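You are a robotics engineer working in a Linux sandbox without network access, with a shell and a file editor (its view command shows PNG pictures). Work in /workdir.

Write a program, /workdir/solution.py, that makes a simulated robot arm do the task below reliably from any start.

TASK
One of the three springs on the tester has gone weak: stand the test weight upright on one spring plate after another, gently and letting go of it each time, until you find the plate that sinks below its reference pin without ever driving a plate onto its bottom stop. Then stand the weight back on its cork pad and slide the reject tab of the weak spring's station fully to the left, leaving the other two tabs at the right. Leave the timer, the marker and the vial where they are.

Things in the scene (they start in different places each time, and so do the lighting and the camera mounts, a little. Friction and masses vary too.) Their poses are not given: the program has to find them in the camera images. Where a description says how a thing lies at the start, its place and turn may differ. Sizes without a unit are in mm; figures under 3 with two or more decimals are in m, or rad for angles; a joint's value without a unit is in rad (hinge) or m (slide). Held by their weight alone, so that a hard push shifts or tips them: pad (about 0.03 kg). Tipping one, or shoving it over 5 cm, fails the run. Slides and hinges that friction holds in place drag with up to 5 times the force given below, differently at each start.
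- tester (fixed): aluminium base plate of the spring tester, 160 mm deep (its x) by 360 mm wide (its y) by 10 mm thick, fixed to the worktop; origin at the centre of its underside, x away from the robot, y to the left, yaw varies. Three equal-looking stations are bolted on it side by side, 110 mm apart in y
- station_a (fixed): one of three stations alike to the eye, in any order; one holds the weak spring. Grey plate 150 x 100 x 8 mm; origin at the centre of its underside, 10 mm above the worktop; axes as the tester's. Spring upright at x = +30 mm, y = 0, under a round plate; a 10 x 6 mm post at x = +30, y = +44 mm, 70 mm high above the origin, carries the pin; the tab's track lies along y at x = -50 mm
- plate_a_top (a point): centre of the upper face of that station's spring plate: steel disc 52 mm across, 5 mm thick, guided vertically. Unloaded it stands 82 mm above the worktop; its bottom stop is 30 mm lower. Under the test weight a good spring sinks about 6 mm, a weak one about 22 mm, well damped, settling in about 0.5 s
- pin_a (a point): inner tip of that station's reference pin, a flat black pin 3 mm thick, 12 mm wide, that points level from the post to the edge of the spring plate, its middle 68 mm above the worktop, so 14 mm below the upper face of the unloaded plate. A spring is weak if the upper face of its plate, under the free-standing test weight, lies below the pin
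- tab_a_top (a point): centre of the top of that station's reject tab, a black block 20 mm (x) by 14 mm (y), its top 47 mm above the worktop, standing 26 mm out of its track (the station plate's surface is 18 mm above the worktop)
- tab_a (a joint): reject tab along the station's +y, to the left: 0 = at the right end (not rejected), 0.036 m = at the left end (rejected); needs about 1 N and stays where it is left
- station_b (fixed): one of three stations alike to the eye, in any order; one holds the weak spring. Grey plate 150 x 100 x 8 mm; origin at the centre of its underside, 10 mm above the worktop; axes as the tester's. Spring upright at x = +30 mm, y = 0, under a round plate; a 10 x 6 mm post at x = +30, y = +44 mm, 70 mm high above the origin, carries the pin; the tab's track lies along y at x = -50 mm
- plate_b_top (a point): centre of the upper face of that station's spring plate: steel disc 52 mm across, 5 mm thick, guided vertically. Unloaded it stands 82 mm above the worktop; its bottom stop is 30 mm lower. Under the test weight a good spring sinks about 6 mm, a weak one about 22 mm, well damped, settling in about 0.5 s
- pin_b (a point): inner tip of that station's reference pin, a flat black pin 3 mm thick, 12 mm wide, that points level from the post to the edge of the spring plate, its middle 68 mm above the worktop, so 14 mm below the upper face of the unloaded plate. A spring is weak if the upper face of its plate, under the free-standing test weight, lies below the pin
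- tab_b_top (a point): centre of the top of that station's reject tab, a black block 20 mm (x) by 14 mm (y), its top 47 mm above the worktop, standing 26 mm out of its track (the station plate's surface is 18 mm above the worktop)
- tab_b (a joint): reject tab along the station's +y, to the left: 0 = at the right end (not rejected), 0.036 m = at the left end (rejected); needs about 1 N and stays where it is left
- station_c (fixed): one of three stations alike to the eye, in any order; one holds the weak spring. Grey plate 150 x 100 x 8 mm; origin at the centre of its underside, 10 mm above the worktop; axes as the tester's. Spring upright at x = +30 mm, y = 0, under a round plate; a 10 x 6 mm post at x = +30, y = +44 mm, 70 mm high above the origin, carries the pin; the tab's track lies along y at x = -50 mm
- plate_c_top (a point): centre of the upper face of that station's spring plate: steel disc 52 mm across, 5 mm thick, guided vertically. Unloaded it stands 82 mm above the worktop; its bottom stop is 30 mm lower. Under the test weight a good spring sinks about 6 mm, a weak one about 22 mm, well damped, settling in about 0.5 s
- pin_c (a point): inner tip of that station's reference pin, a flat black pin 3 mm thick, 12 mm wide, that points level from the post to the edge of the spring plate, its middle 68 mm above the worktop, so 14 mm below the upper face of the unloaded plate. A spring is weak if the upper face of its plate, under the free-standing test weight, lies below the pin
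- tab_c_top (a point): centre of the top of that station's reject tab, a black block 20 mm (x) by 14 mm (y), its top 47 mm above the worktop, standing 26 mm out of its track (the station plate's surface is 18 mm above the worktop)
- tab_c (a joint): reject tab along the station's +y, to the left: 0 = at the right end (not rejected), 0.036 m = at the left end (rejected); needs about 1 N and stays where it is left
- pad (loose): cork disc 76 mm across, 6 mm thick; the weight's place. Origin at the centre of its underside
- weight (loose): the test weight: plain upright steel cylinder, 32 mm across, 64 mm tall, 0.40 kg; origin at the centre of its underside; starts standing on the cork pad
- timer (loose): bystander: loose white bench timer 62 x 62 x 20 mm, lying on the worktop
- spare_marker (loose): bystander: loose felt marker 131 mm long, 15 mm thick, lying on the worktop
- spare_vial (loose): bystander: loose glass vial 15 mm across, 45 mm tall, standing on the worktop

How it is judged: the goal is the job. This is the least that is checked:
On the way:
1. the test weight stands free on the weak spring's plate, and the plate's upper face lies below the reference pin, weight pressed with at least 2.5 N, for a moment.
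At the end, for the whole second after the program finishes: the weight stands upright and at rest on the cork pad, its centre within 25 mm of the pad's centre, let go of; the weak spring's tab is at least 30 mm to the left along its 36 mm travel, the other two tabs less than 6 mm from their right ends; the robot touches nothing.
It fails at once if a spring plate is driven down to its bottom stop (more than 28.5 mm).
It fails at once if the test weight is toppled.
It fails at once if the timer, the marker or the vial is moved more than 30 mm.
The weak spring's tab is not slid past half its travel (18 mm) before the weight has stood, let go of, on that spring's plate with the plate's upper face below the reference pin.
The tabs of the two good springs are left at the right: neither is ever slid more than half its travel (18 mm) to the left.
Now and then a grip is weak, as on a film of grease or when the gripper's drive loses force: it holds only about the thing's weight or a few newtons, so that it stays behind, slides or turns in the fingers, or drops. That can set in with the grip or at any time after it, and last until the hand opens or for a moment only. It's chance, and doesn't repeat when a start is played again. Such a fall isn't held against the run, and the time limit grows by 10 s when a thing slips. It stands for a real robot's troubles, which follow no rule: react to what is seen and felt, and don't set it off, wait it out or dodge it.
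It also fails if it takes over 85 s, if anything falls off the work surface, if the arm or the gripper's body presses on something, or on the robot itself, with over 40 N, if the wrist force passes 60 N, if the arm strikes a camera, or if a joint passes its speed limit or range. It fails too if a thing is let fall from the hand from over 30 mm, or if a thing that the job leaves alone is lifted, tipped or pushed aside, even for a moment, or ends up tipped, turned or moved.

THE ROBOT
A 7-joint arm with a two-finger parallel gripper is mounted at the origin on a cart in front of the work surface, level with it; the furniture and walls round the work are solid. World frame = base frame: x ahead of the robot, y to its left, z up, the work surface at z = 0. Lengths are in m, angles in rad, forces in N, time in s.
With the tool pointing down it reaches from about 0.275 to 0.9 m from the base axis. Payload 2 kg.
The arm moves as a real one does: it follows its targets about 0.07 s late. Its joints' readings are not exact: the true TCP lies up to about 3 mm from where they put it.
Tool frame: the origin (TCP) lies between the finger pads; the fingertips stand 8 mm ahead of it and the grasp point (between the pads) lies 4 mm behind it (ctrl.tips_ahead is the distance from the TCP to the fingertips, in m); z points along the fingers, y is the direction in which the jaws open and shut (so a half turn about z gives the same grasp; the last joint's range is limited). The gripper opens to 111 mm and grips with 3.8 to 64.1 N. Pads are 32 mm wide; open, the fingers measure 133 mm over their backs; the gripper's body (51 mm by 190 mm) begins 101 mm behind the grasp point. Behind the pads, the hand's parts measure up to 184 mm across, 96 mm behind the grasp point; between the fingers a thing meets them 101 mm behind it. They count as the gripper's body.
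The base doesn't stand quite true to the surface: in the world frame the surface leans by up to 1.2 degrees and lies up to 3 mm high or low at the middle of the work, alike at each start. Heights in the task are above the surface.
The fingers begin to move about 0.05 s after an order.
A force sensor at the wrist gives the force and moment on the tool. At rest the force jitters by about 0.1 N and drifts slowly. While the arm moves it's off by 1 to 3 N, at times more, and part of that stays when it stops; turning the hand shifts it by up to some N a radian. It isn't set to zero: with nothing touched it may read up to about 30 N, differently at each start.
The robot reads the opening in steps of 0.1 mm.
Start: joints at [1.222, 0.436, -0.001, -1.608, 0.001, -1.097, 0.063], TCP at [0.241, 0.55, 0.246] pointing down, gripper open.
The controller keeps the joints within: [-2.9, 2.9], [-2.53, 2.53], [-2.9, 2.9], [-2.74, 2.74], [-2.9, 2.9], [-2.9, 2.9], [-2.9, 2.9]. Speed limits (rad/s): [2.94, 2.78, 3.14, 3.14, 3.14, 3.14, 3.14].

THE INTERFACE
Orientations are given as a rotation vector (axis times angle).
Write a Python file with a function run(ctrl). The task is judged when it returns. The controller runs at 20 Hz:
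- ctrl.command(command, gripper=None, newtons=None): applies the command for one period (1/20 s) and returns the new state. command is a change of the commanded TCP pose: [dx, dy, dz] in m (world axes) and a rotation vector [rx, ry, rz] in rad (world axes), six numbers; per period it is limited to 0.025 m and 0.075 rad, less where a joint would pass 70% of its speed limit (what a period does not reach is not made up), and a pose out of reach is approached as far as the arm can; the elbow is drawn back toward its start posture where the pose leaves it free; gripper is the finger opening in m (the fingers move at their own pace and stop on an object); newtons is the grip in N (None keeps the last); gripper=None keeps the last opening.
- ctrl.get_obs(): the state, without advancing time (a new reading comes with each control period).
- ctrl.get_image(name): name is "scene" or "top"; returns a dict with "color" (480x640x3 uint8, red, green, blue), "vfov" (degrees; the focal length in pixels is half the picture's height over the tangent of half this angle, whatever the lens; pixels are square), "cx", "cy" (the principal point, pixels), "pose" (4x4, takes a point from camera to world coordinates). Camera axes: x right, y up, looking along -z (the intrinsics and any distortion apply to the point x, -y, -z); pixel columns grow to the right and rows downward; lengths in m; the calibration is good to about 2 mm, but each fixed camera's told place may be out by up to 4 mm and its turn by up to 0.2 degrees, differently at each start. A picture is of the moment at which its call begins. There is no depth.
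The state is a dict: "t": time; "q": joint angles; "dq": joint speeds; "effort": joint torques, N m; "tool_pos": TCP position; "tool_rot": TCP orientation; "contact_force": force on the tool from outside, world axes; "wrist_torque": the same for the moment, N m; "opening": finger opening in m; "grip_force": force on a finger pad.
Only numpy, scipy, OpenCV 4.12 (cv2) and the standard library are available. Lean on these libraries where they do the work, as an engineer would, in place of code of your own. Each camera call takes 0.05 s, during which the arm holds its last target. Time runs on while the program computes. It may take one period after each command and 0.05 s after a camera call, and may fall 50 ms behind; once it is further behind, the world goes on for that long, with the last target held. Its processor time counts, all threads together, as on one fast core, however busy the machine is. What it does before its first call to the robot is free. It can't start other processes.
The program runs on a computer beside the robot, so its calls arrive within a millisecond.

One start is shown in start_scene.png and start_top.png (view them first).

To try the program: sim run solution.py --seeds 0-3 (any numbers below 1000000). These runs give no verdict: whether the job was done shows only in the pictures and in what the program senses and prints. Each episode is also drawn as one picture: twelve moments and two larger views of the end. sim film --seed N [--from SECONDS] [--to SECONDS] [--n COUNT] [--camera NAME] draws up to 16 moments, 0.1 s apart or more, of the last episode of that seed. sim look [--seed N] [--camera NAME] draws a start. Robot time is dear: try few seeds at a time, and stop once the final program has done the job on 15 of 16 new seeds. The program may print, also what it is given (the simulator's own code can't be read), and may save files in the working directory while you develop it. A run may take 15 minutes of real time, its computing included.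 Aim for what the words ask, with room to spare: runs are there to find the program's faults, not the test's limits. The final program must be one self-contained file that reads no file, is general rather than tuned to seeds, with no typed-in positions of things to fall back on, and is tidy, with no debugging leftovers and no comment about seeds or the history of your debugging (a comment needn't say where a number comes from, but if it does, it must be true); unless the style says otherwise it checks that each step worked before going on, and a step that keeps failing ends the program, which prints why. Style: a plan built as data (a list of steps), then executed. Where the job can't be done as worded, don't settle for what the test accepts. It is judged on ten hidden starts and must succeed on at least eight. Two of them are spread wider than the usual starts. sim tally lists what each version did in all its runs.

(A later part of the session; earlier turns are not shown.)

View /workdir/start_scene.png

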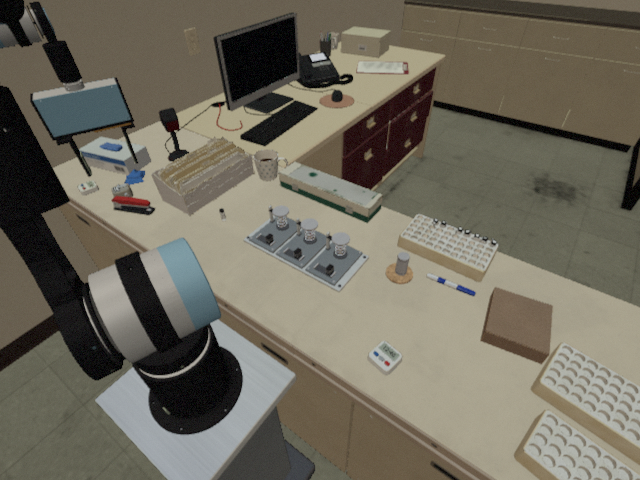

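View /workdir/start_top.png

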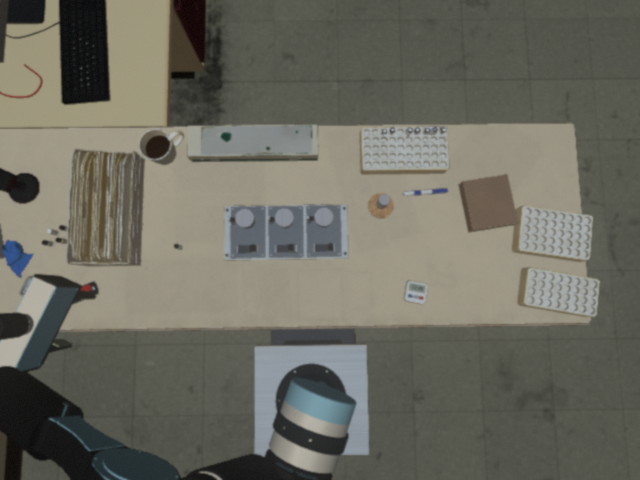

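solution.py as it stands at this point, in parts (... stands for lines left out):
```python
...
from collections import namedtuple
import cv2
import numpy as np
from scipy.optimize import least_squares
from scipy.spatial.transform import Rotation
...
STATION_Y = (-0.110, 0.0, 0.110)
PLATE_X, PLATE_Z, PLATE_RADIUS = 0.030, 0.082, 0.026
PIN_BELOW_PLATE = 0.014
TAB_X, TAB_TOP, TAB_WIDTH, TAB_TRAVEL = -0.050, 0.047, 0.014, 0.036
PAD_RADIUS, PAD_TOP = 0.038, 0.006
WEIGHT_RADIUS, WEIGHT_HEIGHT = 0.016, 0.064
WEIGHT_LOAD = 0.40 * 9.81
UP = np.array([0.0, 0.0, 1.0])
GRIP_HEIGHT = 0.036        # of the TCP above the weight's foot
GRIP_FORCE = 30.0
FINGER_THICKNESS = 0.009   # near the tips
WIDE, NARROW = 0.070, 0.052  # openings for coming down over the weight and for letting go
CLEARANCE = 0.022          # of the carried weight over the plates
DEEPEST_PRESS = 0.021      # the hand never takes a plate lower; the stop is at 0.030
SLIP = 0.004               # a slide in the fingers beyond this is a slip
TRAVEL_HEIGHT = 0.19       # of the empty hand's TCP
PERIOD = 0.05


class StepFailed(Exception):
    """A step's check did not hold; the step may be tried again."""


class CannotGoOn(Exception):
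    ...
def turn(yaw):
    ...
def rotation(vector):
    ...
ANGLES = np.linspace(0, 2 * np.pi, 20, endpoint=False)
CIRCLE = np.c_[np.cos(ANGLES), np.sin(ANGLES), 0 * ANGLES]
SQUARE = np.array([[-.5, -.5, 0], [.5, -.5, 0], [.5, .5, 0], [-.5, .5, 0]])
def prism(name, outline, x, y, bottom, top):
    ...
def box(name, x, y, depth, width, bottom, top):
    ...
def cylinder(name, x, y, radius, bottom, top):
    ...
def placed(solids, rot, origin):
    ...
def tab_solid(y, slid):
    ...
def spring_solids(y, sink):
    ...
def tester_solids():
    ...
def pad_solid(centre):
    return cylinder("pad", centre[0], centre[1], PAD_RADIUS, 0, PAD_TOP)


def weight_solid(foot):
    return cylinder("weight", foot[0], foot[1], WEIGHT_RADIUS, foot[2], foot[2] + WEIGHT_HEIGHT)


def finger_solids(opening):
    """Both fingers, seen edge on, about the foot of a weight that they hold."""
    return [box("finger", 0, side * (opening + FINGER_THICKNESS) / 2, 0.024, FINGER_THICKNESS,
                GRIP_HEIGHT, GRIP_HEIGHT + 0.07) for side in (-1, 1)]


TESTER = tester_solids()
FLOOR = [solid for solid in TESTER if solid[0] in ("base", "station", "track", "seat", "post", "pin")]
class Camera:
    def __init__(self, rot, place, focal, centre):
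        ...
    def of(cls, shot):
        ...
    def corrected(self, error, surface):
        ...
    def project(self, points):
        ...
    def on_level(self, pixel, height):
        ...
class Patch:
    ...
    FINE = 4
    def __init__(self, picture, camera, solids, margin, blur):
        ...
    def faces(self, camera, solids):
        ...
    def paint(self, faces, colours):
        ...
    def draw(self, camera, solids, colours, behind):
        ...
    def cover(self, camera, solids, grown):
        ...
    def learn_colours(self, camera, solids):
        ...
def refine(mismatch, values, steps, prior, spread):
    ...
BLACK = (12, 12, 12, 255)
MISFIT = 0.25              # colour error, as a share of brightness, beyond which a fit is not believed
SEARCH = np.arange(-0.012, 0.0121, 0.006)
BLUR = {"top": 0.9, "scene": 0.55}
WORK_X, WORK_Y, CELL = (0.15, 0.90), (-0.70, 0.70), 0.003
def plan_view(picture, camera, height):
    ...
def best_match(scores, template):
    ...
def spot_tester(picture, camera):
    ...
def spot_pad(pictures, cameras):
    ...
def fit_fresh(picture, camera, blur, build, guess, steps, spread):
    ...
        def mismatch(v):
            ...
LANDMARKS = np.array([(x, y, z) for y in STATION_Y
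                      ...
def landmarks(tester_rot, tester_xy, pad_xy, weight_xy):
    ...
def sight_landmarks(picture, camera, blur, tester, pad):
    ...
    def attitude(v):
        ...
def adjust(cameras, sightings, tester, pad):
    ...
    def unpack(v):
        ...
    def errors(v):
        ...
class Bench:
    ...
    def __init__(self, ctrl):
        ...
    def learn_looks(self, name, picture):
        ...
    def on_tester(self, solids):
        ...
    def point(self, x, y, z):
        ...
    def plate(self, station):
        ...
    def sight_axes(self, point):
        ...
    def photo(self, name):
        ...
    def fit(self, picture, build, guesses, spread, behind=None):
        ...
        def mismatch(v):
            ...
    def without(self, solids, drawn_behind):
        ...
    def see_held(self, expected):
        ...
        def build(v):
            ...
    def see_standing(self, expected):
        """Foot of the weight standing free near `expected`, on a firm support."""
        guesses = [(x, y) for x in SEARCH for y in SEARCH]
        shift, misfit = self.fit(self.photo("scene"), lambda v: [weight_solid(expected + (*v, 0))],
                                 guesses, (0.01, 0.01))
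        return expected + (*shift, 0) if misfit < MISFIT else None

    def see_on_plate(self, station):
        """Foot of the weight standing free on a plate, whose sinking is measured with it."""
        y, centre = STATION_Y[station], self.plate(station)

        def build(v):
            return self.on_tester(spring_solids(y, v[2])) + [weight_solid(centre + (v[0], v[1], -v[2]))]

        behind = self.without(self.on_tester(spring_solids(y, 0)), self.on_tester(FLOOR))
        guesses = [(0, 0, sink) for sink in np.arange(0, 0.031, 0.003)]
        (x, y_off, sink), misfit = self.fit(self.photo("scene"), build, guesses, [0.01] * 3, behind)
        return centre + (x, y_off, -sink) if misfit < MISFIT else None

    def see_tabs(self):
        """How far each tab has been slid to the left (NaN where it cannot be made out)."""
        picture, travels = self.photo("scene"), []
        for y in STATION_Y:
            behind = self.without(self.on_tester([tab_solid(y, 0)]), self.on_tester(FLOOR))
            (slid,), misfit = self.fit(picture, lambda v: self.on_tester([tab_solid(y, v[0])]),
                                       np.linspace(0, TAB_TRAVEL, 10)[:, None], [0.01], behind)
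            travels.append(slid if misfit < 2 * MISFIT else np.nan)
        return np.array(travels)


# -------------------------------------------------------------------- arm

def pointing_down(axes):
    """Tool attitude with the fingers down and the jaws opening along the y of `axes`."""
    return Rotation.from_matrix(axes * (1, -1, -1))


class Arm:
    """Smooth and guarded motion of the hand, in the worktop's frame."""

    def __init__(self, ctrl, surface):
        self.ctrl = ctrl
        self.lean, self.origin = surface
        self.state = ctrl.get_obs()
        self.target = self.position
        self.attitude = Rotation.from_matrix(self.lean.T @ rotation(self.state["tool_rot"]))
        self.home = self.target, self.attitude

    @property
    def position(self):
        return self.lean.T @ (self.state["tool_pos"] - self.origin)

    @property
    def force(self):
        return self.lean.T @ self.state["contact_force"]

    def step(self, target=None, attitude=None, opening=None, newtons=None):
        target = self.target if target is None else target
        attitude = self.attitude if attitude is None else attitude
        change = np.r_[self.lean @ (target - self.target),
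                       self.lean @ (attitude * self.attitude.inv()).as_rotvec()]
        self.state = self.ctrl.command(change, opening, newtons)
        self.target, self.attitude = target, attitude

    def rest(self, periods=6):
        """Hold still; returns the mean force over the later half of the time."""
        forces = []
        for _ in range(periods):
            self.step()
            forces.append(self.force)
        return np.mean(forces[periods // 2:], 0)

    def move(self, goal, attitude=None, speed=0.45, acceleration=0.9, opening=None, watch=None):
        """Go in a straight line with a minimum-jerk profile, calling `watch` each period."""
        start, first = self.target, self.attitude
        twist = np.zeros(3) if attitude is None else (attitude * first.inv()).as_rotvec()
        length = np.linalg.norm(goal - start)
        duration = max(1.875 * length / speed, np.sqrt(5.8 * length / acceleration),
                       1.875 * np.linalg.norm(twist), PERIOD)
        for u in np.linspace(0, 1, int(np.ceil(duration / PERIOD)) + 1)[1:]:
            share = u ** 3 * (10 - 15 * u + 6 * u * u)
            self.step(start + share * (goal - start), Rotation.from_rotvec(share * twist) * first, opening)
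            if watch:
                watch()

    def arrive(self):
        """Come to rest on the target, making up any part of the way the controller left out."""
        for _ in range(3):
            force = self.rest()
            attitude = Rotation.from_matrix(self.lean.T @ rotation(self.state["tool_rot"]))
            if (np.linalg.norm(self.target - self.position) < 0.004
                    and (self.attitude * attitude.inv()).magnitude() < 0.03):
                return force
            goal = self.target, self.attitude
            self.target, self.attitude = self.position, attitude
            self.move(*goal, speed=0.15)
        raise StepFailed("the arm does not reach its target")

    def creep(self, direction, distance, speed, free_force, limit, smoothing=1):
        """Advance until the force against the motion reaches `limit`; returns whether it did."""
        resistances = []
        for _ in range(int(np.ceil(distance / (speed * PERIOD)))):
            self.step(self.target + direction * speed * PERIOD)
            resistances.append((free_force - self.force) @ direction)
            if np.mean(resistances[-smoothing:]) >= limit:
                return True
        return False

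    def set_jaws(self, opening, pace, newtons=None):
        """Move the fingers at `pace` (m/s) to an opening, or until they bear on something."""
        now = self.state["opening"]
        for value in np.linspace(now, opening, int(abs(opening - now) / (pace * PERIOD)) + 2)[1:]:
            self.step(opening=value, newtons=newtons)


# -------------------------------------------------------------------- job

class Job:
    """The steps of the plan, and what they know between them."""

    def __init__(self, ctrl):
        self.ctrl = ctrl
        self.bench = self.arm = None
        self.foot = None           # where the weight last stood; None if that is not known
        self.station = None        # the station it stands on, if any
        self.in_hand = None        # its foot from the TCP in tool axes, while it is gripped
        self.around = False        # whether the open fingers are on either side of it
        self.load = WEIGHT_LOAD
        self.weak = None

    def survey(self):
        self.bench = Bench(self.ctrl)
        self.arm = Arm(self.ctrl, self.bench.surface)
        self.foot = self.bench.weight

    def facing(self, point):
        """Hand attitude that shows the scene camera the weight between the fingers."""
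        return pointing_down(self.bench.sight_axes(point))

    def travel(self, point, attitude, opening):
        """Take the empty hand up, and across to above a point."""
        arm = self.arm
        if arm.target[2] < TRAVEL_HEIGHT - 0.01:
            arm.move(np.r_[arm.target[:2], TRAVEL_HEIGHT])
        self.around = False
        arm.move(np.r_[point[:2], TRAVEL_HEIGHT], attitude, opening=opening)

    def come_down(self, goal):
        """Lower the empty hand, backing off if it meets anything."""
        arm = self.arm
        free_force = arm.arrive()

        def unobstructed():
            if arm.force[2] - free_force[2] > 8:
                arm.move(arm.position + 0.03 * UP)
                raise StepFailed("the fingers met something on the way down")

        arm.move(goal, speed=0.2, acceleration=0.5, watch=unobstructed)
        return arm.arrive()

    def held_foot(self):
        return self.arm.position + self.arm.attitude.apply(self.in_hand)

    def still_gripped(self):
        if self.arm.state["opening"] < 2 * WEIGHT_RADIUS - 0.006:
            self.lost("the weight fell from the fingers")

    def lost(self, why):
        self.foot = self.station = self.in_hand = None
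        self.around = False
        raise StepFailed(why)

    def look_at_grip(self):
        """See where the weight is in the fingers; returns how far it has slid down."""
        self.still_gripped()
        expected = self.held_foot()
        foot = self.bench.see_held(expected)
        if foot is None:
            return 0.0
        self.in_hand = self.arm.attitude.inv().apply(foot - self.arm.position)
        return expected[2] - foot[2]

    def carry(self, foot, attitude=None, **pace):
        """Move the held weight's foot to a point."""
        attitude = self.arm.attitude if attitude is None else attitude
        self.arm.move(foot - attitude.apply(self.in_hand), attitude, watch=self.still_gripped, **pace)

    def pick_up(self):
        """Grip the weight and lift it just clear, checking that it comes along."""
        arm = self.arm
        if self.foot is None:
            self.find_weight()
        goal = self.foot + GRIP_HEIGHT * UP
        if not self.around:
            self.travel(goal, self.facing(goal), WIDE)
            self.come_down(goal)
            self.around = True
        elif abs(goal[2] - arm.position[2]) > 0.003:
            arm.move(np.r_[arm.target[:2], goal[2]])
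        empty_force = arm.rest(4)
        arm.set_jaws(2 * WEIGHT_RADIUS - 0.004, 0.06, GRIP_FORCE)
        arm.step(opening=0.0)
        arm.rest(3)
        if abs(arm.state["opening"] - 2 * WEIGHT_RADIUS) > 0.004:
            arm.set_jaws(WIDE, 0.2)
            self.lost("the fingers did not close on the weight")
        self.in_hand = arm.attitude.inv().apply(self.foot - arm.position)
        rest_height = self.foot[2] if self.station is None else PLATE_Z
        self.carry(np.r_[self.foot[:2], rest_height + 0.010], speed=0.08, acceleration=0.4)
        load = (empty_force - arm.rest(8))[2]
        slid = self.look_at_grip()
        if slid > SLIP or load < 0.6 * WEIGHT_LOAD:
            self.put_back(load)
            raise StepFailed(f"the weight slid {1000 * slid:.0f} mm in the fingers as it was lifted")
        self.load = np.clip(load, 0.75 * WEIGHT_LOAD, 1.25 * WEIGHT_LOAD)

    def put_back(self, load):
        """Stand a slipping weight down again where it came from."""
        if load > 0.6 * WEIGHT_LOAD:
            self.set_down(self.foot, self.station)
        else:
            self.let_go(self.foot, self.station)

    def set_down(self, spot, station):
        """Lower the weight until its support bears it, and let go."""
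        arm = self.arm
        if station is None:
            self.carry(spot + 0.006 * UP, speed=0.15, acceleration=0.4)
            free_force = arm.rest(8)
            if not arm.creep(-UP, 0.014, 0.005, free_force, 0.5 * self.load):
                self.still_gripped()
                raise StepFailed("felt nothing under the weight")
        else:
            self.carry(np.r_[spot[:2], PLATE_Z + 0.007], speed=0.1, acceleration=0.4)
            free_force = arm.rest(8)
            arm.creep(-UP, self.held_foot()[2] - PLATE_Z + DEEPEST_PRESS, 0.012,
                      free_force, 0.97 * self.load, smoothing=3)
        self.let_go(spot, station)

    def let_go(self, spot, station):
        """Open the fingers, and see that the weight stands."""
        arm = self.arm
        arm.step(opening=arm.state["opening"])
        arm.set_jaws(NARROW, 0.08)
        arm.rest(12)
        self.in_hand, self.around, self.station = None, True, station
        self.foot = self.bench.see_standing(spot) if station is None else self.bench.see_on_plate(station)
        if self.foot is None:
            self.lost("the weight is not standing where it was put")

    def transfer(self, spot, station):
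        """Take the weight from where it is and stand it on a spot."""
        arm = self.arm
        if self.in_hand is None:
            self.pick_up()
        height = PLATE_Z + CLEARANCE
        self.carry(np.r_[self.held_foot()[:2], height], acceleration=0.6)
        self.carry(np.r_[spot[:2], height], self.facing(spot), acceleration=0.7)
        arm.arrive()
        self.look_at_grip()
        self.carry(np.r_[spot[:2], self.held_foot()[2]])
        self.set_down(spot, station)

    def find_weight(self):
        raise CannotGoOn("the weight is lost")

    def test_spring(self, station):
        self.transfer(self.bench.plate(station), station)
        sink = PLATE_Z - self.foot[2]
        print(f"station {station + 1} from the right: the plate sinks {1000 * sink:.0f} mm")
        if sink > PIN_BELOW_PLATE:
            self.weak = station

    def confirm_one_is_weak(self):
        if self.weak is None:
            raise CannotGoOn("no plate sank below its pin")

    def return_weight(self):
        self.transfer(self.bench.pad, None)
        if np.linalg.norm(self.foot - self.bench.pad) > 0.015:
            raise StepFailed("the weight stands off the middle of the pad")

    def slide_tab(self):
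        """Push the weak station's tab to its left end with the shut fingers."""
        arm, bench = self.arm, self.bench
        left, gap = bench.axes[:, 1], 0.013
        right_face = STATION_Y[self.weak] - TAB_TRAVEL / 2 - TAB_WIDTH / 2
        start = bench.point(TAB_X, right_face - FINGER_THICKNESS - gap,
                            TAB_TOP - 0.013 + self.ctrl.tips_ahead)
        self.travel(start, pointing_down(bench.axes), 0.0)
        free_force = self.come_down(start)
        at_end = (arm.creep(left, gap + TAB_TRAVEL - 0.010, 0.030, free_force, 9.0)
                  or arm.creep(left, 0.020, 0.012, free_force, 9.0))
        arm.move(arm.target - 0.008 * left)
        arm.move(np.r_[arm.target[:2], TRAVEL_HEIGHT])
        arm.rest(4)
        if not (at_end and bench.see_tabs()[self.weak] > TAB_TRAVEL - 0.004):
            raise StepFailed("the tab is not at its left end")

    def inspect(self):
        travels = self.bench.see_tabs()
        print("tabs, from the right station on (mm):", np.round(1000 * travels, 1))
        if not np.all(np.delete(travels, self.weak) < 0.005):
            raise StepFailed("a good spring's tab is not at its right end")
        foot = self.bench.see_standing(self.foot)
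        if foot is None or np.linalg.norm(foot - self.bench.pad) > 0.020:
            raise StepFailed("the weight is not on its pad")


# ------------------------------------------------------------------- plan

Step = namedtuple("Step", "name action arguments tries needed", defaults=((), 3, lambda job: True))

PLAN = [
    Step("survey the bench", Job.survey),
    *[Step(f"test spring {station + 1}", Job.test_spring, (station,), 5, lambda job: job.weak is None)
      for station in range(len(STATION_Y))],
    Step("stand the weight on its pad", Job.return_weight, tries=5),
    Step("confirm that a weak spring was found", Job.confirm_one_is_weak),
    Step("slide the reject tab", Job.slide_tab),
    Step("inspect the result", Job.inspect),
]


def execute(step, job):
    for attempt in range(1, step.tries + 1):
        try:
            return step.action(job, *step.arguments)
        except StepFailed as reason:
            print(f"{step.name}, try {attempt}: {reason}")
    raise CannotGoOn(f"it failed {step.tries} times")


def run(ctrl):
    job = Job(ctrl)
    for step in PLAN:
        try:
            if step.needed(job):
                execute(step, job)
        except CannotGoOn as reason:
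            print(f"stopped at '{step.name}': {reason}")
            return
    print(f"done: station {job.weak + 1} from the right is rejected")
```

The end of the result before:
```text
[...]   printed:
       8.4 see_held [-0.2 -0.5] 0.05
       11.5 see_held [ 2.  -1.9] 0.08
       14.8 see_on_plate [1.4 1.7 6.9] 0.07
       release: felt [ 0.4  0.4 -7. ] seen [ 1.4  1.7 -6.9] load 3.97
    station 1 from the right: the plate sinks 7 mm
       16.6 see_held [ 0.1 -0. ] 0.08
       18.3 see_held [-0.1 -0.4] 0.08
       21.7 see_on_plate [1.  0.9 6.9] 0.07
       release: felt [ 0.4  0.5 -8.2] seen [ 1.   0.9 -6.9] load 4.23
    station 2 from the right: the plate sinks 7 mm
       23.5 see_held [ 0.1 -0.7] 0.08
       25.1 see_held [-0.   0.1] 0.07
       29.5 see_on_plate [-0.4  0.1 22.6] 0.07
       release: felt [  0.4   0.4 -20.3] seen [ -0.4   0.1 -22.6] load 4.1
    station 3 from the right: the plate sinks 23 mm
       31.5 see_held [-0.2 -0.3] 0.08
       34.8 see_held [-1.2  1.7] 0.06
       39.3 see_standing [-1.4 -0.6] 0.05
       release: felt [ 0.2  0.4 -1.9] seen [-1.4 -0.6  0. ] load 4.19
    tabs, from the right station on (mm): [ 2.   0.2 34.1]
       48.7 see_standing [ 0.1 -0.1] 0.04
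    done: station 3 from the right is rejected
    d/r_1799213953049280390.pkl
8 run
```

```bash
cd /workdir; cat > lg.py <<'E'
import pickle,sys,numpy as np
np.set_printoptions(precision=1,suppress=True,linewidth=200)
log,_,_=pickle.load(open(sys.argv[1],'rb'))
a,b=map(float,sys.argv[2:4])
for o in log:
    if a<=o['t']<=b: print(round(o['t'],2),o['tool_pos']*1e3,o['contact_force']-log[0]['contact_force'],round(o['opening']*1e3,1),round(o['grip_force'],1))
E
python3 lg.py d/r_1799213889151766879.pkl 6.8 8.4; echo; python3 lg.py d/r_1799213919153668030.pkl 15.8 17.8
python3 - <<'E'
import pickle,glob,numpy as np
for f in sorted(glob.glob('/workdir/d/r_*')):
    log,_,_=pickle.load(open(f,'rb'))
    g=np.array([o['grip_force'] for o in log if 0.030<o['opening']<0.0317]); q=np.array([o['q'] for o in log])
    print(len(g),np.sum(g<27),q.min(0).round(1),q.max(0).round(1))
E
```

```text
6.8 [ 535.  -272.5   40.6] [-0.3  2.2 -0. ] 49.2 0.0
6.85 [ 535.  -272.5   40.6] [-0.4  2.1 -0.2] 46.4 0.0
6.9 [ 535.  -272.5   40.6] [-0.2  2.1 -0.2] 43.6 0.0
6.95 [ 535.  -272.5   40.6] [-0.2  2.  -0.1] 40.7 0.0
7.0 [ 535.  -272.5   40.6] [-0.4  2.  -0.2] 37.9 0.0
7.05 [ 535.  -272.5   40.6] [-0.3  2.1  0. ] 35.1 0.0
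7.1 [ 535.2 -272.9   40.7] [-0.1  0.5  0.6] 32.3 0.6
7.15 [ 535.2 -273.    40.7] [ 0.1  1.  -0.2] 31.2 30.0
7.2 [ 535.2 -273.    40.7] [0.1 0.8 0.1] 31.2 30.0
7.25 [ 535.2 -273.    40.7] [ 0.1  0.7 -0.1] 31.2 30.0
7.3 [ 535.2 -273.    40.7] [0.3 0.4 0.2] 31.2 30.0
7.35 [ 535.1 -272.8   40.7] [-0.   1.1  0.2] 31.5 12.4
7.4 [ 535.1 -272.7   40.7] [-0.1  1.3 -0.8] 31.5 10.4
7.45 [ 535.  -272.5   41.1] [-0.3  1.4 -1.6] 31.5 10.2
7.5 [ 534.7 -272.3   42.2] [-0.1  1.  -1.4] 31.5 10.2
7.55 [ 534.2 -272.1   44.1] [ 0.   1.2 -1.2] 31.5 10.2
7.6 [ 534.1 -272.1   46.8] [-0.1  1.8 -0.5] 31.5 10.2
7.65 [ 534.5 -272.2   49.5] [-0.5  3.2 -0.6] 31.5 10.2
7.7 [ 535.  -272.1   51.6] [-0.1  3.1 -0.4] 31.5 10.2
7.75 [ 535.4 -272.1   52.5] [-0.5  2.9 -0.8] 31.5 10.2
7.8 [ 535.5 -272.2   52.6] [-0.7  3.1  0.6] 31.5 10.2
7.85 [ 535.6 -272.2   52.5] [-0.9  3.6  0.8] 31.5 10.2
7.9 [ 535.7 -272.3   52.5] [-0.6  3.8  0.6] 31.5 10.2
7.95 [ 535.7 -272.4   52.4] [-0.9  4.   0.7] 31.5 10.2
8.0 [ 535.8 -272.5   52.4] [-1.   3.9  0.7] 31.5 10.2
8.05 [ 535.8 -272.5   52.3] [-0.6  3.7  0.7] 31.5 10.2
8.1 [ 535.8 -272.6   52.3] [-0.8  3.6  0.7] 31.5 10.2
8.2 [ 535.8 -272.7   52. ] [-0.5  3.6  0.7] 31.5 10.2
8.25 [ 535.8 -272.7   51.9] [-0.7  4.6  5.3] 31.2 30.0
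8.3 [ 536.  -273.1   51.8] [-0.1  2.5  0. ] 33.5 0.0
8.35 [ 536.  -273.3   51.7] [-0.3  2.2 -0.3] 36.6 0.0
8.4 [ 535.7 -273.2   51.5] [-0.6  2.3 -0.3] 39.9 0.0

15.81 [517.4 -19.3  96.4] [-1.1  1.6  0.1] 52.0 0.0
15.86 [517.2 -19.3  96.1] [-1.1  1.6 -0.1] 52.0 0.0
15.91 [517.  -19.3  96. ] [-1.   1.8  0.2] 52.0 0.0
15.96 [517.  -19.3  96. ] [-1.1  1.7  0.3] 52.0 0.0
16.01 [516.9 -19.3  96. ] [-1.2  1.7  0. ] 50.0 0.0
16.06 [516.9 -19.3  96. ] [-1.2  1.9  0.3] 47.5 0.0
16.11 [516.9 -19.3  96. ] [-1.1  1.9  0.3] 44.5 0.0
16.16 [516.8 -19.3  96. ] [-1.2  1.8  0.1] 41.6 0.0
16.21 [516.8 -19.3  96. ] [-1.2  1.8  0.3] 38.7 0.0
16.26 [516.8 -19.3  96. ] [-1.2  1.8  0.2] 35.6 0.0
16.31 [516.8 -19.3  96.1] [-1.2  2.   0. ] 32.7 0.0
16.36 [516.8 -19.3  96.1] [-0.9  1.7  0.2] 31.4 30.0
16.41 [516.8 -19.3  96.1] [-1.2  1.8  0. ] 31.4 30.0
16.46 [516.8 -19.3  96.1] [-1.  2.  0.] 31.4 30.0
16.51 [516.8 -19.3  96.1] [-0.9  2.   0.1] 31.4 30.0
16.56 [516.7 -19.3  96.1] [-0.8  1.8  0.1] 31.5 14.7
16.61 [516.7 -19.3  96.1] [-0.8  1.9  0.2] 31.5 13.5
16.66 [516.7 -19.3  96.2] [-0.7  1.9 -0.4] 31.5 13.4
16.71 [516.5 -19.3  96.7] [-0.4  2.2 -0.6] 31.5 13.3
16.76 [516.2 -19.3  98. ] [-0.4  2.  -1. ] 31.5 13.3
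16.81 [515.9 -19.3 100.2] [-0.9  1.5 -1.2] 31.5 13.3
16.86 [515.9 -19.3 103.3] [-1.1  1.4 -2.2] 31.5 13.3
16.91 [516.  -19.2 107.1] [-1.8  1.8 -2.6] 31.4 30.0
16.96 [516.1 -19.  111.2] [-1.3  2.8 -2.4] 31.4 30.0
17.01 [516.3 -19.  115.4] [-1.2  1.7 -3. ] 31.4 30.0
17.06 [516.7 -19.  119.4] [-0.7  2.4 -2.6] 31.4 30.0
17.11 [517.1 -19.  123. ] [-1.1  2.7 -2.5] 31.4 30.0
17.16 [517.3 -19.  125.8] [-0.8  2.8 -2.8] 31.4 30.0
17.21 [517.4 -19.  127.8] [-1.6  2.  -2.8] 31.4 30.0
17.26 [517.4 -19.1 129. ] [-1.3  2.3 -3.2] 31.4 30.0
17.31 [517.3 -19.1 129.4] [-1.3  1.8 -3.5] 31.4 30.0
17.36 [517.2 -19.1 129.4] [-1.2  2.  -4. ] 31.4 30.0
17.41 [517.1 -19.2 129.4] [-1.1  1.9 -3.8] 31.4 30.0
17.46 [517.1 -19.2 129.4] [-1.3  1.7 -4. ] 31.4 30.0
17.51 [517.1 -19.3 129.3] [-1.2  1.7 -3.9] 31.4 30.0
17.56 [517.  -19.3 129.1] [-1.3  1.8 -3.9] 31.4 30.0
17.61 [516.9 -19.3 129. ] [-1.3  1.8 -3.9] 31.4 30.0
17.66 [516.9 -19.3 128.9] [-1.2  1.9 -3.7] 31.4 30.0
17.71 [516.9 -19.4 128.8] [-1.3  2.  -3.9] 31.4 30.0
294 0 [-0.5  0.2 -0.4 -2.2 -0.  -1.1 -0.9] [ 1.2  0.7  0.  -1.6  0.2 -0.4  0.1]
299 0 [-0.6  0.2 -0.4 -2.1 -0.  -1.1 -0.8] [ 1.2  0.8  0.1 -1.4  0.2 -0.5  0.1]
403 0 [-0.5  0.2 -0.4 -2.1 -0.  -1.1 -0.9] [ 1.2  0.7  0.  -1.6  0.2 -0.6  0.1]
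270 0 [-0.3  0.2 -0.4 -2.   0.  -1.1 -0.8] [ 1.2  0.7  0.  -1.6  0.2 -0.5  0.1]
294 17 [-0.4  0.2 -0.4 -2.1  0.  -1.1 -0.8] [ 1.2  0.7  0.  -1.6  0.2 -0.5  0.1]
384 0 [-0.3  0.2 -0.4 -2.   0.  -1.1 -0.8] [ 1.2  0.7  0.  -1.6  0.2 -0.5  0.3]
493 0 [-0.4  0.2 -0.4 -2.1  0.  -1.1 -1. ] [ 1.2  0.6  0.  -1.6  0.2 -0.5  0.4]
290 7 [-0.5  0.2 -0.4 -2.2  0.  -1.1 -0.9] [ 1.2  0.7  0.  -1.6  0.2 -0.5  0.1]
283 0 [-0.5  0.1 -0.5 -2.1  0.  -1.1 -1. ] [ 1.2  0.7  0.  -1.6  0.2 -0.5  0.1]
387 0 [-0.4  0.1 -0.5 -2.1  0.  -1.1 -1. ] [ 1.2  0.6  0.  -1.6  0.2 -0.5  0.1]
522 0 [-0.7  0.1 -0.6 -2.2 -0.  -1.1 -1. ] [ 1.2  0.7  0.1 -1.6  0.3 -0.5  0.6]
```

```bash
cd /workdir; python3 - <<'E'
s=open('solution.py').read()

# ---- vision additions
s=s.replace('''def finger_solids(opening):''','''def tumbled_solid(centre, axis):
    """The weight in any attitude."""
    rot = Rotation.align_vectors([axis], [UP])[0].as_matrix()
    return placed([weight_solid((0, 0, -WEIGHT_HEIGHT / 2))], rot, centre)[0]


def finger_solids(opening):''')
s=s.replace('''    def see_on_plate(self, station):
        """Foot of the weight standing free on a plate, whose sinking is measured with it."""
        y, centre = STATION_Y[station], self.plate(station)
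''','''    def see_on_plate(self, station, expected):
        """Foot of the weight standing free on a plate, whose sinking is measured with it."""
        y, centre = STATION_Y[station], self.plate(station)
        shift = (expected - centre)[:2]
''')
s=s.replace("guesses = [(0, 0, sink) for sink","guesses = [(*shift, sink) for sink")
s=s.replace('''        (x, y_off, sink), misfit = self.fit(self.photo("scene"), build, guesses, [0.01] * 3, behind)
        return centre + (x, y_off, -sink) if''','''        (*shift, sink), misfit = self.fit(self.photo("scene"), build, guesses, [0.01] * 3, behind)
        return centre + (*shift, -sink) if''')
s=s.replace('''        return np.array(travels)
''','''        return np.array(travels)

    def search(self):
        """Centre and axis of the weight anywhere, from what has changed in both pictures."""
        changes = {}
        for name in BLUR:
            change = np.abs(cv2.GaussianBlur(self.photo(name) - self.backdrop[name], (0, 0), 0.7))
            changes[name] = np.dstack([255 * np.clip((change.max(2) - 7) / 10, 0, 1)] * 3)
        _, _, stats, middles = cv2.connectedComponentsWithStats((changes["top"][..., 0] > 127).astype(np.uint8))
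        found = [self.fit_outline(changes, middle) for area, middle in zip(stats[:, 4], middles)
                 if 60 < area < 900 and WORK_X[0] < self.cameras["top"].on_level(middle, 0)[0] < WORK_X[1]]
        overlap, centre, axis = max(found, key=lambda f: f[0], default=(0, None, None))
        return (centre, axis) if overlap > 0.5 else None

    def fit_outline(self, changes, pixel):
        """The weight's pose that best fills the changed areas near a pixel of the top picture."""
        white = {"weight": (255,) * 4, "weight side": (255,) * 4}
        centres = [self.cameras["top"].on_level(pixel, z) for z in np.arange(0.016, 0.12, 0.012)]
        axes = [UP] + [turn(yaw)[:, 0] for yaw in np.radians(np.arange(0, 180, 20))]
        extent = [tumbled_solid(centre, UP) for centre in (centres[0], centres[-1])]
        patches = {name: Patch(changes[name], self.cameras[name], extent, 14, BLUR[name]) for name in BLUR}

        def drawings(centre, axis):
            solids = [tumbled_solid(centre, axis)]
            return [(patch.draw(self.cameras[name], solids, white, 0)[..., 0].ravel(), patch.seen[..., 0].ravel())
                    for name, patch in patches.items()]

        def mismatch(v):
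            return np.concatenate([drawn - seen for drawn, seen in drawings(v[:3], v[3:])]) / 10

        values = start = min((np.r_[centre, axis] for centre in centres for axis in axes),
                             key=lambda v: np.abs(mismatch(v)).sum())
        for _ in range(8):
            values = refine(mismatch, values, [0.002] * 3 + [0.08] * 3, start, [0.02] * 3 + [0.3] * 3)
        overlap = min(np.minimum(drawn, seen).sum() / (np.maximum(drawn, seen).sum() + 1)
                      for drawn, seen in drawings(values[:3], values[3:]))
        return overlap, values[:3], values[3:] / np.linalg.norm(values[3:])

    def room_for_fingers(self, point, axes):
        """Least gap between the open fingers, coming down at a point, and the tester's tall parts."""
        corners = np.array([point + axes @ (x, side * y, 0) for x in (-0.016, 0, 0.016)
                            for y in (NARROW / 2, NARROW / 2 + FINGER_THICKNESS) for side in (-1, 1)])
        parts = [(self.point(x, y + aside, 0), radius) for y in STATION_Y for x, aside, radius in
                 ((PLATE_X, 0, PLATE_RADIUS), (PLATE_X, 0.040, 0.008), (TAB_X, -TAB_TRAVEL / 2, 0.012))]
        return min(np.linalg.norm((corners - centre)[:, :2], axis=1).min() - radius for centre, radius in parts)
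''')
s=s[:s.index("# -------------------------------------------------------------------- arm")]
s+='''# -------------------------------------------------------------------- arm

def pointing_down(axes):
    """Tool attitude with the fingers down the z of `axes` and the jaws opening along their y."""
    return Rotation.from_matrix(axes * (1, -1, -1))


class Arm:
    """Smooth and guarded motion of the hand, in the worktop's frame."""

    def __init__(self, ctrl, surface):
        self.ctrl = ctrl
        self.lean, self.origin = surface
        self.state = ctrl.get_obs()
        self.home = self.target, self.attitude = self.position, self.actual_attitude

    @property
    def position(self):
        return self.lean.T @ (self.state["tool_pos"] - self.origin)

    @property
    def actual_attitude(self):
        return Rotation.from_matrix(self.lean.T @ rotation(self.state["tool_rot"]))

    @property
    def force(self):
        return self.lean.T @ self.state["contact_force"]

    def step(self, target=None, attitude=None, opening=None, newtons=None):
        target = self.target if target is None else target
        attitude = self.attitude if attitude is None else attitude
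        change = np.r_[self.lean @ (target - self.target),
                       self.lean @ (attitude * self.attitude.inv()).as_rotvec()]
        self.state = self.ctrl.command(change, opening, newtons)
        self.target, self.attitude = target, attitude

    def rest(self, periods=6):
        """Hold still; returns the mean force over the later half of the time."""
        forces = []
        for _ in range(periods):
            self.step()
            forces.append(self.force)
        return np.mean(forces[periods // 2:], 0)

    def move(self, goal, attitude=None, speed=0.48, acceleration=0.9, opening=None, alarm=None):
        """Go in a straight line with a minimum-jerk profile; returns False if `alarm` cut it short."""
        start, first = self.target, self.attitude
        twist = np.zeros(3) if attitude is None else (attitude * first.inv()).as_rotvec()
        length = np.linalg.norm(goal - start)
        duration = max(1.875 * length / speed, np.sqrt(5.8 * length / acceleration),
                       1.875 * np.linalg.norm(twist) / TURN_RATE, PERIOD)
        for u in np.linspace(0, 1, int(np.ceil(duration / PERIOD)) + 1)[1:]:
            share = u ** 3 * (10 - 15 * u + 6 * u * u)
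            self.step(start + share * (goal - start), Rotation.from_rotvec(share * twist) * first, opening)
            if alarm and alarm():
                return False
        return True

    def move_to_height(self, height, **options):
        return self.move(np.r_[self.target[:2], height], **options)

    def arrive(self):
        """Come to rest on the target, making up any part of the way the controller left out."""
        for _ in range(3):
            force = self.rest()
            if (np.linalg.norm(self.target - self.position) < 0.004
                    and (self.attitude * self.actual_attitude.inv()).magnitude() < 0.03):
                return force
            goal = self.target, self.attitude
            self.target, self.attitude = self.position, self.actual_attitude
            self.move(*goal, speed=0.15)
        raise StepFailed("the arm does not reach its target")

    def creep(self, direction, distance, speed, free_force, limit, smoothing=1):
        """Advance until the force against the motion reaches `limit`; returns whether it did."""
        resistances = []
        for _ in range(int(np.ceil(distance / (speed * PERIOD)))):
            self.step(self.target + direction * speed * PERIOD)
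            resistances.append((free_force - self.force) @ direction)
            if np.mean(resistances[-smoothing:]) >= limit:
                return True
        return False

    def set_jaws(self, opening, pace, newtons=None):
        """Move the fingers at `pace` (m/s) to an opening, or until they bear on something."""
        now = self.state["opening"]
        for value in np.linspace(now, opening, int(abs(opening - now) / (pace * PERIOD)) + 2)[1:]:
            self.step(opening=value, newtons=newtons)


# -------------------------------------------------------------------- job

class Job:
    """The steps of the plan, and what they know between them."""

    def __init__(self, ctrl):
        self.ctrl = ctrl
        self.bench = self.arm = None
        self.foot = None           # where the weight last stood; None if that is not known
        self.station = None        # the station whose plate it stood on, if any
        self.in_hand = None        # its foot (or centre, if lying) from the TCP, in tool axes
        self.around = False        # whether the open fingers are on either side of it
        self.load = WEIGHT_LOAD    # its weight as felt at the wrist
        self.tabs_at_start = None
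        self.weak = None

    # The empty hand

    def facing(self, point):
        """Hand attitude that shows the scene camera the weight between the fingers."""
        return pointing_down(self.bench.sight_axes(point))

    def withdraw(self):
        self.around = False
        if self.arm.target[2] < TRAVEL_HEIGHT - 0.01:
            self.arm.move_to_height(TRAVEL_HEIGHT)

    def reach(self, goal, attitude, opening):
        """Come down on a point from above; returns the force read there, touching nothing."""
        arm = self.arm
        self.withdraw()
        arm.move(np.r_[goal[:2], TRAVEL_HEIGHT], attitude, opening=opening)
        free_force = arm.arrive()
        if not arm.move(goal, speed=0.2, acceleration=0.4, alarm=lambda: arm.force[2] - free_force[2] > BUMP):
            self.withdraw()
            self.lost("the fingers met something on the way down")
        return arm.arrive()

    # Holding the weight

    def lost(self, why):
        self.foot = self.station = self.in_hand = None
        self.around = False
        raise StepFailed(why)

    def holding(self):
        return abs(self.arm.state["opening"] - 2 * WEIGHT_RADIUS) < 0.004

    def gripping_firmly(self):
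        return self.holding() and self.arm.state["grip_force"] > 0.7 * GRIP_FORCE

    def held_point(self):
        return self.arm.position + self.arm.attitude.apply(self.in_hand)

    def grip(self, point):
        """Close the fingers gently on the weight, of which `point` is then the one kept track of."""
        arm = self.arm
        arm.set_jaws(2 * WEIGHT_RADIUS - 0.004, 0.06, GRIP_FORCE)
        arm.step(opening=0.0)
        arm.rest(3)
        if not self.holding():
            arm.set_jaws(NARROW, 0.2)
            self.lost("the fingers did not close on the weight")
        self.in_hand = arm.attitude.inv().apply(point - arm.position)

    def look_at_grip(self):
        """See where the upright weight is in the fingers; returns how far it has slid down."""
        expected = self.held_point()
        foot = self.bench.see_held(expected) if self.holding() else None
        if foot is None:
            return 0.0
        self.in_hand = self.arm.attitude.inv().apply(foot - self.arm.position)
        return expected[2] - foot[2]

    def carry(self, point, attitude=None, alarm=lambda: False, **pace):
        """Move the held weight to a point; returns False if `alarm` cut that short."""
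        attitude = self.arm.attitude if attitude is None else attitude
        done = self.arm.move(point - attitude.apply(self.in_hand), attitude,
                             alarm=lambda: not self.holding() or alarm(), **pace)
        if not self.holding():
            self.arm.set_jaws(0.0 if self.arm.state["opening"] < 2 * WEIGHT_RADIUS else WIDE, 0.2)
            self.lost("the weight fell from the fingers")
        return done

    def carry_upright(self, foot, attitude=None, **pace):
        """Carry the weight to a point and look at it there; stop and look if it is felt to slip or bump."""
        arm = self.arm
        for _ in range(3):
            was_firm, free_force = self.gripping_firmly(), arm.force

            def trouble():
                return (was_firm and not self.gripping_firmly()) or np.linalg.norm(arm.force - free_force) > BUMP

            done = self.carry(foot, attitude, trouble, **pace)
            force = arm.arrive()
            slid = self.look_at_grip()
            if slid > SLIP:
                print(f"the weight slid {1000 * slid:.0f} mm in the fingers on the way")
                self.carry(self.held_point() + slid * UP, acceleration=0.3)
                force = arm.rest()
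            if done:
                return force
        raise StepFailed("the weight keeps slipping or bumping on the way")

    def pick_up(self):
        """Grip the standing weight and lift it just clear, checking that it comes along."""
        arm = self.arm
        goal = self.foot + GRIP_HEIGHT * UP
        if not self.around:
            self.reach(goal, self.facing(goal), WIDE)
        elif abs(goal[2] - arm.position[2]) > 0.003:
            arm.move_to_height(goal[2], acceleration=0.4)
        empty_force = arm.rest(4)
        self.grip(self.foot)
        lift = 0.010 + (0 if self.station is None else PLATE_Z - self.foot[2])
        arm.move(arm.target + lift * UP, speed=0.08, acceleration=0.4)
        load = (empty_force - arm.rest(8))[2]
        slid = self.look_at_grip()
        if slid > SLIP or load < 0.6 * WEIGHT_LOAD or not self.gripping_firmly():
            if self.holding():
                arm.creep(-UP, lift, 0.008, empty_force, -0.5)
            self.let_go(self.foot, self.station)
            raise StepFailed(f"the grip was weak: it bore {load:.1f} N, and the weight slid {1000 * slid:.0f} mm")
        self.load = np.clip(load, 0.75 * WEIGHT_LOAD, 1.25 * WEIGHT_LOAD)

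    def lower_on_firm(self, point, margin):
        """Lower the held weight by feel onto a firm support, within `margin` of the point's height."""
        self.carry(point + margin * UP, speed=0.15, acceleration=0.4)
        if not self.arm.creep(-UP, 2 * margin + 0.002, 0.005, self.arm.rest(8), 0.5 * self.load):
            if np.linalg.norm(self.held_point() - point) > 2 * margin:
                self.lost("felt nothing under the weight")

    def lower_on_plate(self, plate, free_force):
        """Lower the held weight onto a spring plate, following it down until the spring bears it."""
        arm = self.arm
        self.carry(plate + 0.007 * UP, speed=0.1, acceleration=0.3)
        arm.creep(-UP, 0.007 + DEEPEST_PRESS, 0.012, free_force, 0.97 * self.load, smoothing=3)
        if (arm.rest(4) - free_force)[2] < 0.4 * self.load:
            raise StepFailed("the plate does not bear the weight")

    def let_go(self, spot, station):
        """Open the fingers, and see that the weight stands."""
        arm, bench = self.arm, self.bench
        released = self.held_point()
        arm.set_jaws(NARROW, 0.08)
        arm.rest(12)
        foot = bench.see_standing(spot) if station is None else bench.see_on_plate(station, spot)
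        if foot is None:
            self.lost("the weight is not standing where it was put")
        self.foot, self.station, self.in_hand = foot, station, None
        self.around = np.linalg.norm((foot - released)[:2]) < 0.007

    def transfer(self, spot, station):
        """Take the weight from wherever it is and stand it on a spot."""
        if self.foot is None:
            self.recover()
        if self.in_hand is None:
            if self.station == station and np.linalg.norm((self.foot - spot)[:2]) < 0.010:
                return
            self.pick_up()
        height = PLATE_Z + CLEARANCE
        self.carry_upright(np.r_[self.held_point()[:2], height], acceleration=0.6)
        free_force = self.carry_upright(np.r_[spot[:2], height], self.facing(spot), acceleration=0.7)
        if station is None:
            self.carry_upright(spot + CLEARANCE * UP, acceleration=0.6)
            self.lower_on_firm(spot, 0.006)
        else:
            self.lower_on_plate(spot, free_force)
        self.let_go(spot, station)

    # After a fall

    def recover(self):
        """Find the weight with the arm out of the way, and stand it up if it is lying."""
        arm, bench = self.arm, self.bench
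        self.withdraw()
        arm.move(*arm.home, opening=WIDE)
        arm.arrive()
        centre, axis = self.sight_at_rest()
        if abs(axis[2]) > 0.9:
            foot = centre - WEIGHT_HEIGHT / 2 * UP
            station = min(range(len(STATION_Y)), key=lambda i: np.linalg.norm(bench.plate(i) - foot))
            if foot[2] > PLATE_Z / 2:
                self.foot, self.station = bench.see_on_plate(station, foot), station
            else:
                self.foot = bench.see_standing(foot)
        elif abs(axis[2]) < 0.6:
            print("the weight is lying; standing it up on its pad")
            self.stand_up(self.lay_on_pad(centre, axis))
        else:
            raise CannotGoOn("the fallen weight leans on something")
        if self.foot is None:
            self.lost("cannot see the weight standing")

    def sight_at_rest(self):
        previous = self.bench.search()
        for _ in range(8):
            self.arm.rest(6)
            pose = self.bench.search()
            if previous and pose and np.linalg.norm(pose[0] - previous[0]) < 0.002:
                return pose
            previous = pose
        raise StepFailed("cannot see the weight at rest anywhere")

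    def lay_on_pad(self, centre, axis):
        """Move the lying weight to the pad, across the arm's reach; returns its axes there."""
        arm, bench = self.arm, self.bench
        axis = axis * np.sign(axis[:2] @ centre[:2])
        across = np.cross(UP, axis) / np.linalg.norm(axis[:2])
        axes = np.c_[axis, across, np.cross(axis, across)]
        grips = [centre + along * axis + LYING_GRIP * UP for along in (0, -0.009, 0.009, -0.018, 0.018)]
        point = max(grips, key=lambda p: min(bench.room_for_fingers(p, axes), 0.008))
        if bench.room_for_fingers(point, axes) < 0:
            raise CannotGoOn("the fallen weight lies where the fingers cannot get round it")
        self.reach(point, pointing_down(axes), NARROW)
        self.grip(centre)
        side = np.sign(np.cross(centre, axis)[2])
        axes = turn(np.arctan2(bench.pad[1], bench.pad[0]) + side * np.pi / 2)
        height = PLATE_Z + CLEARANCE + WEIGHT_RADIUS
        self.carry(np.r_[centre[:2], height])
        self.carry(np.r_[bench.pad[:2], height], pointing_down(axes))
        arm.arrive()
        self.lower_on_firm(bench.pad + WEIGHT_RADIUS * UP, 0.007)
        arm.set_jaws(2 * WEIGHT_RADIUS + 0.010, 0.06)
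        return axes

    def stand_up(self, axes):
        """Grip the weight lying on the pad with the hand leaning one way, and lean it the other way."""
        arm, bench = self.arm, self.bench
        lean = np.pi / 4 * np.sign(axes[:, 0] @ (bench.pad - bench.origin))
        lying, standing = (pointing_down(axes @ rotation([0, angle, 0])) for angle in (lean, -lean))
        centre = self.held_point()
        arm.move(centre + (LYING_GRIP + 0.002) * UP, lying)
        arm.arrive()
        self.grip(centre)
        self.carry(centre + 0.036 * UP)
        self.carry(centre + 0.036 * UP, standing)
        arm.arrive()
        self.lower_on_firm(bench.pad + WEIGHT_HEIGHT / 2 * UP, 0.009)
        arm.set_jaws(WIDE, 0.08)
        self.in_hand = None
        self.withdraw()
        arm.move(np.r_[bench.pad[:2], TRAVEL_HEIGHT], self.facing(bench.pad))
        self.foot = bench.see_standing(bench.pad)

    # The tabs

    def tab_travels(self):
        return self.bench.see_tabs() - self.tabs_at_start

    def push_tab(self, station, side):
        """Push a tab to its left (+1) or right (-1) end with the shut fingers, feeling for the stop."""
        arm, bench = self.arm, self.bench
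        way, gap = side * bench.axes[:, 1], 0.013
        behind = TAB_TRAVEL / 2 + TAB_WIDTH / 2 + FINGER_THICKNESS + gap
        start = bench.point(TAB_X, STATION_Y[station], TAB_TOP - 0.013 + self.ctrl.tips_ahead) - behind * way
        free_force = self.reach(start, pointing_down(bench.axes), 0.0)
        stopped = (arm.creep(way, gap + TAB_TRAVEL - 0.010, 0.030, free_force, TAB_STOP_FORCE)
                   or arm.creep(way, 0.020, 0.012, free_force, TAB_STOP_FORCE))
        arm.move(arm.target - 0.008 * way)
        self.withdraw()
        arm.rest(4)
        if not stopped:
            raise StepFailed("did not feel the tab reach its end")

    # The steps of the plan

    def survey(self):
        self.bench = Bench(self.ctrl)
        self.arm = Arm(self.ctrl, self.bench.surface)
        self.foot = self.bench.weight
        self.tabs_at_start = np.nan_to_num(self.bench.see_tabs()).clip(-0.003, 0.003)

    def test_spring(self, station):
        self.transfer(self.bench.plate(station), station)
        sink = PLATE_Z - self.foot[2]
        print(f"station {station + 1} from the right: the plate sinks {1000 * sink:.0f} mm")
        if sink > PIN_BELOW_PLATE:
            self.weak = station

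    def return_weight(self):
        self.transfer(self.bench.pad, None)
        if np.linalg.norm(self.foot - self.bench.pad) > 0.012:
            raise StepFailed("the weight stands off the middle of the pad")

    def confirm_one_is_weak(self):
        if self.weak is None:
            self.withdraw()
            raise CannotGoOn("no plate sank below its pin")

    def reject(self):
        self.push_tab(self.weak, +1)
        if self.tab_travels()[self.weak] < TAB_TRAVEL - 0.004:
            raise StepFailed("the tab is short of its left end")

    def check_other_tabs(self):
        travels = self.tab_travels()
        print("tabs, from the right station on (mm):", np.round(1000 * travels))
        for station, travel in enumerate(travels):
            if station != self.weak and travel > 0.004:
                self.push_tab(station, -1)
                raise StepFailed(f"tab {station + 1} was off its right end, and has been pushed back")

    def check_weight(self):
        foot = self.bench.see_standing(self.bench.pad)
        if foot is None or np.linalg.norm(foot - self.bench.pad) > 0.015:
            raise StepFailed("cannot see the weight on its pad")


# ------------------------------------------------------------------- plan

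Step = namedtuple("Step", "name action arguments tries needed", defaults=((), 3, lambda job: True))

PLAN = [
    Step("survey the bench", Job.survey),
    *[Step(f"test spring {station + 1}", Job.test_spring, (station,), 5, lambda job: job.weak is None)
      for station in range(len(STATION_Y))],
    Step("stand the weight on its pad", Job.return_weight, tries=5),
    Step("confirm that a spring is weak", Job.confirm_one_is_weak),
    Step("slide the reject tab", Job.reject),
    Step("check the other tabs", Job.check_other_tabs),
    Step("check the weight", Job.check_weight),
]


def execute(step, job):
    for attempt in range(1, step.tries + 1):
        try:
            return step.action(job, *step.arguments)
        except StepFailed as reason:
            print(f"{step.name}, try {attempt}: {reason}")
    raise CannotGoOn(f"it failed {step.tries} times")


def run(ctrl):
    job = Job(ctrl)
    for step in PLAN:
        try:
            if step.needed(job):
                execute(step, job)
        except CannotGoOn as reason:
            print(f"stopped at '{step.name}': {reason}")
            return
    print(f"done: station {job.weak + 1} from the right is rejected")
'''
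s=s.replace('''TRAVEL_HEIGHT = 0.19       # of the empty hand's TCP
''','''LYING_GRIP = 0.003         # height of the TCP above the axis of a lying weight
BUMP = 7.0                 # change of wrist force that means an unplanned contact
TAB_STOP_FORCE = 9.0       # a tab drags with 5 N at most
TRAVEL_HEIGHT = 0.19       # of the empty hand's TCP
TURN_RATE = 1.0
''')
s=s.replace('''            if np.linalg.norm(self.held_point() - point) > 2 * margin:
                self.lost("felt nothing under the weight")
''','''            print("felt no support, though the weight is as low as it can be")
''')
open('solution.py','w').write(s)
t=open('devtail.py').read().replace("held_foot","held_point")
t+='''
_s=Bench.search
def se(self):
    r=_s(self); print(f'   {REC.t:.1f} search', r and (r[0]*1e3,r[1]*100)); return r
Bench.search=se
_fo=Bench.fit_outline
def fo(self,c,p):
    r=_fo(self,c,p); print('      blob',p,round(r[0],2)); return r
Bench.fit_outline=fo
'''
open('devtail.py','w').write(t)
E
cat > drop.py <<'E'
# test-only: make my own gripper let go in mid-carry, once, at a chosen share of the first lateral carry
class Drop:
    def __init__(s): s.n=0; s.done=False; s.y0=None
    def __call__(s,rec,g,n):
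        if s.n: 
            s.n-=1
            return (0.036 if s.n else 0.0),n
        if s.done or not JOB or JOB[-1].in_hand is None: return g,n
        j=JOB[-1]; p=j.held_point(); share=(p[1]-j.bench.pad[1])/(j.bench.plate(0)[1]-j.bench.pad[1])
        want=[0.15,0.35,0.55,0.8][int(j.bench.pad[0]*1e5)%4]
        if p[2]>0.095 and share>want:
            s.done=True; s.n=3; print('   TEST DROP at',round(rec.t,1),want); return 0.036,n
        return g,n
HOOK=Drop()
E
cat solution.py devtail.py drop.py > dev.py; sim run dev.py --seeds 12-14 | grep -v see_held
```

```text
seed 12: ran (74.9 s, 0.5 s of it while the program computed)
  peaks (forces smoothed over 0.04 s; joint_speed as a share of its limit): {'wrist_N': 11.46, 'joint_speed': 0.45}
  printed:
       TEST DROP at 10.4 0.55
    test spring 1, try 1: the weight fell from the fingers
          blob [334.6 204.1] 0.83
          blob [ 85.3 282.8] 0.0
       14.3 search (array([546.5, -64. ,  12.7]), array([-16.1,  98.7,   2.5]))
          blob [334.7 204.1] 0.83
          blob [ 85.2 282.8] 0.0
          blob [ 61.6 324.6] 0.0
       14.8 search (array([546.5, -64. ,  12.5]), array([-15.7,  98.7,   2.7]))
    the weight is lying; standing it up on its pad
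       43.0 see_standing [1.  4.6] 0.03
       54.8 see_on_plate [ 0.6  1.3 22.7] 0.06
       release: felt [ -0.    0.4 -20.8] seen [  0.6   1.3 -22.7] load 4.06
    station 1 from the right: the plate sinks 23 mm
       64.9 see_standing [-1.   0.3] 0.03
       release: felt [ 0.2  0.4 -2.2] seen [-1.   0.3  0. ] load 3.89
    tabs, from the right station on (mm): [33.  0.  0.]
       73.5 see_standing [-1.   0.3] 0.04
    done: station 1 from the right is rejected
    d/r_1799214238090434140.pkl
seed 13: stopped at 19.97 s: the force at the wrist passed 60 N (19.97 s, 0.76 s of it while the program computed)
  peaks (forces smoothed over 0.04 s; joint_speed as a share of its limit): {'wrist_N': 84.16, 'joint_speed': 0.4}
  printed:
       TEST DROP at 10.0 0.35
    test spring 1, try 1: the weight fell from the fingers
          blob [372.8 168.7] 0.85
          blob [ 87.  283.1] 0.0
          blob [ 89.1 295.2] 0.0
          blob [ 69.3 331. ] 0.0
       14.3 search (array([ 629.3, -162.2,   14.7]), array([38. , 92.5,  1.4]))
          blob [372.8 168.8] 0.85
          blob [ 86.9 283.1] 0.0
          blob [ 89.3 295.2] 0.0
          blob [ 69.4 331. ] 0.0
       14.9 search (array([ 629.7, -162.2,   14.8]), array([39.4, 91.9, -2.7]))
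    the weight is lying; standing it up on its pad
    d/r_1799214186694446864.pkl
seed 14: ran (75.7 s, 0.55 s of it while the program computed)
  peaks (forces smoothed over 0.04 s; joint_speed as a share of its limit): {'wrist_N': 12.16, 'joint_speed': 0.47}
  printed:
       TEST DROP at 10.4 0.55
    test spring 1, try 1: the weight fell from the fingers
          blob [381.6 187.2] 0.8
          blob [ 83.9 301.2] 0.0
          blob [ 63.5 344.2] 0.0
       14.8 search (array([ 603.8, -191.8,   15.9]), array([-23.4,  97.2,  -1.3]))
          blob [381.7 187.2] 0.8
          blob [ 83.7 301.2] 0.0
          blob [ 63.5 344.3] 0.0
       15.4 search (array([ 603.8, -191.9,   16.1]), array([-22.9,  97.3,  -1.6]))
    the weight is lying; standing it up on its pad
       45.2 see_standing [0.9 5.2] 0.04
       56.8 see_on_plate [ 1.6  1.4 21.7] 0.03
       release: felt [  0.    0.4 -20.1] seen [  1.6   1.4 -21.7] load 4.17
    station 1 from the right: the plate sinks 22 mm
       66.5 see_standing [-1.3  0.7] 0.04
       release: felt [ 0.2  0.4 -2.8] seen [-1.3  0.7  0. ] load 3.95
    tabs, from the right station on (mm): [34.  0. -0.]
       74.2 see_standing [-1.5  0.6] 0.04
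    done: station 1 from the right is rejected
    d/r_1799214237914087711.pkl
seed 12 drawn, picture: /workdir/pics/film_24_12.png
seed 13 drawn, picture: /workdir/pics/film_24_13.png
seed 14 drawn, picture: /workdir/pics/film_24_14.png
3 run
```

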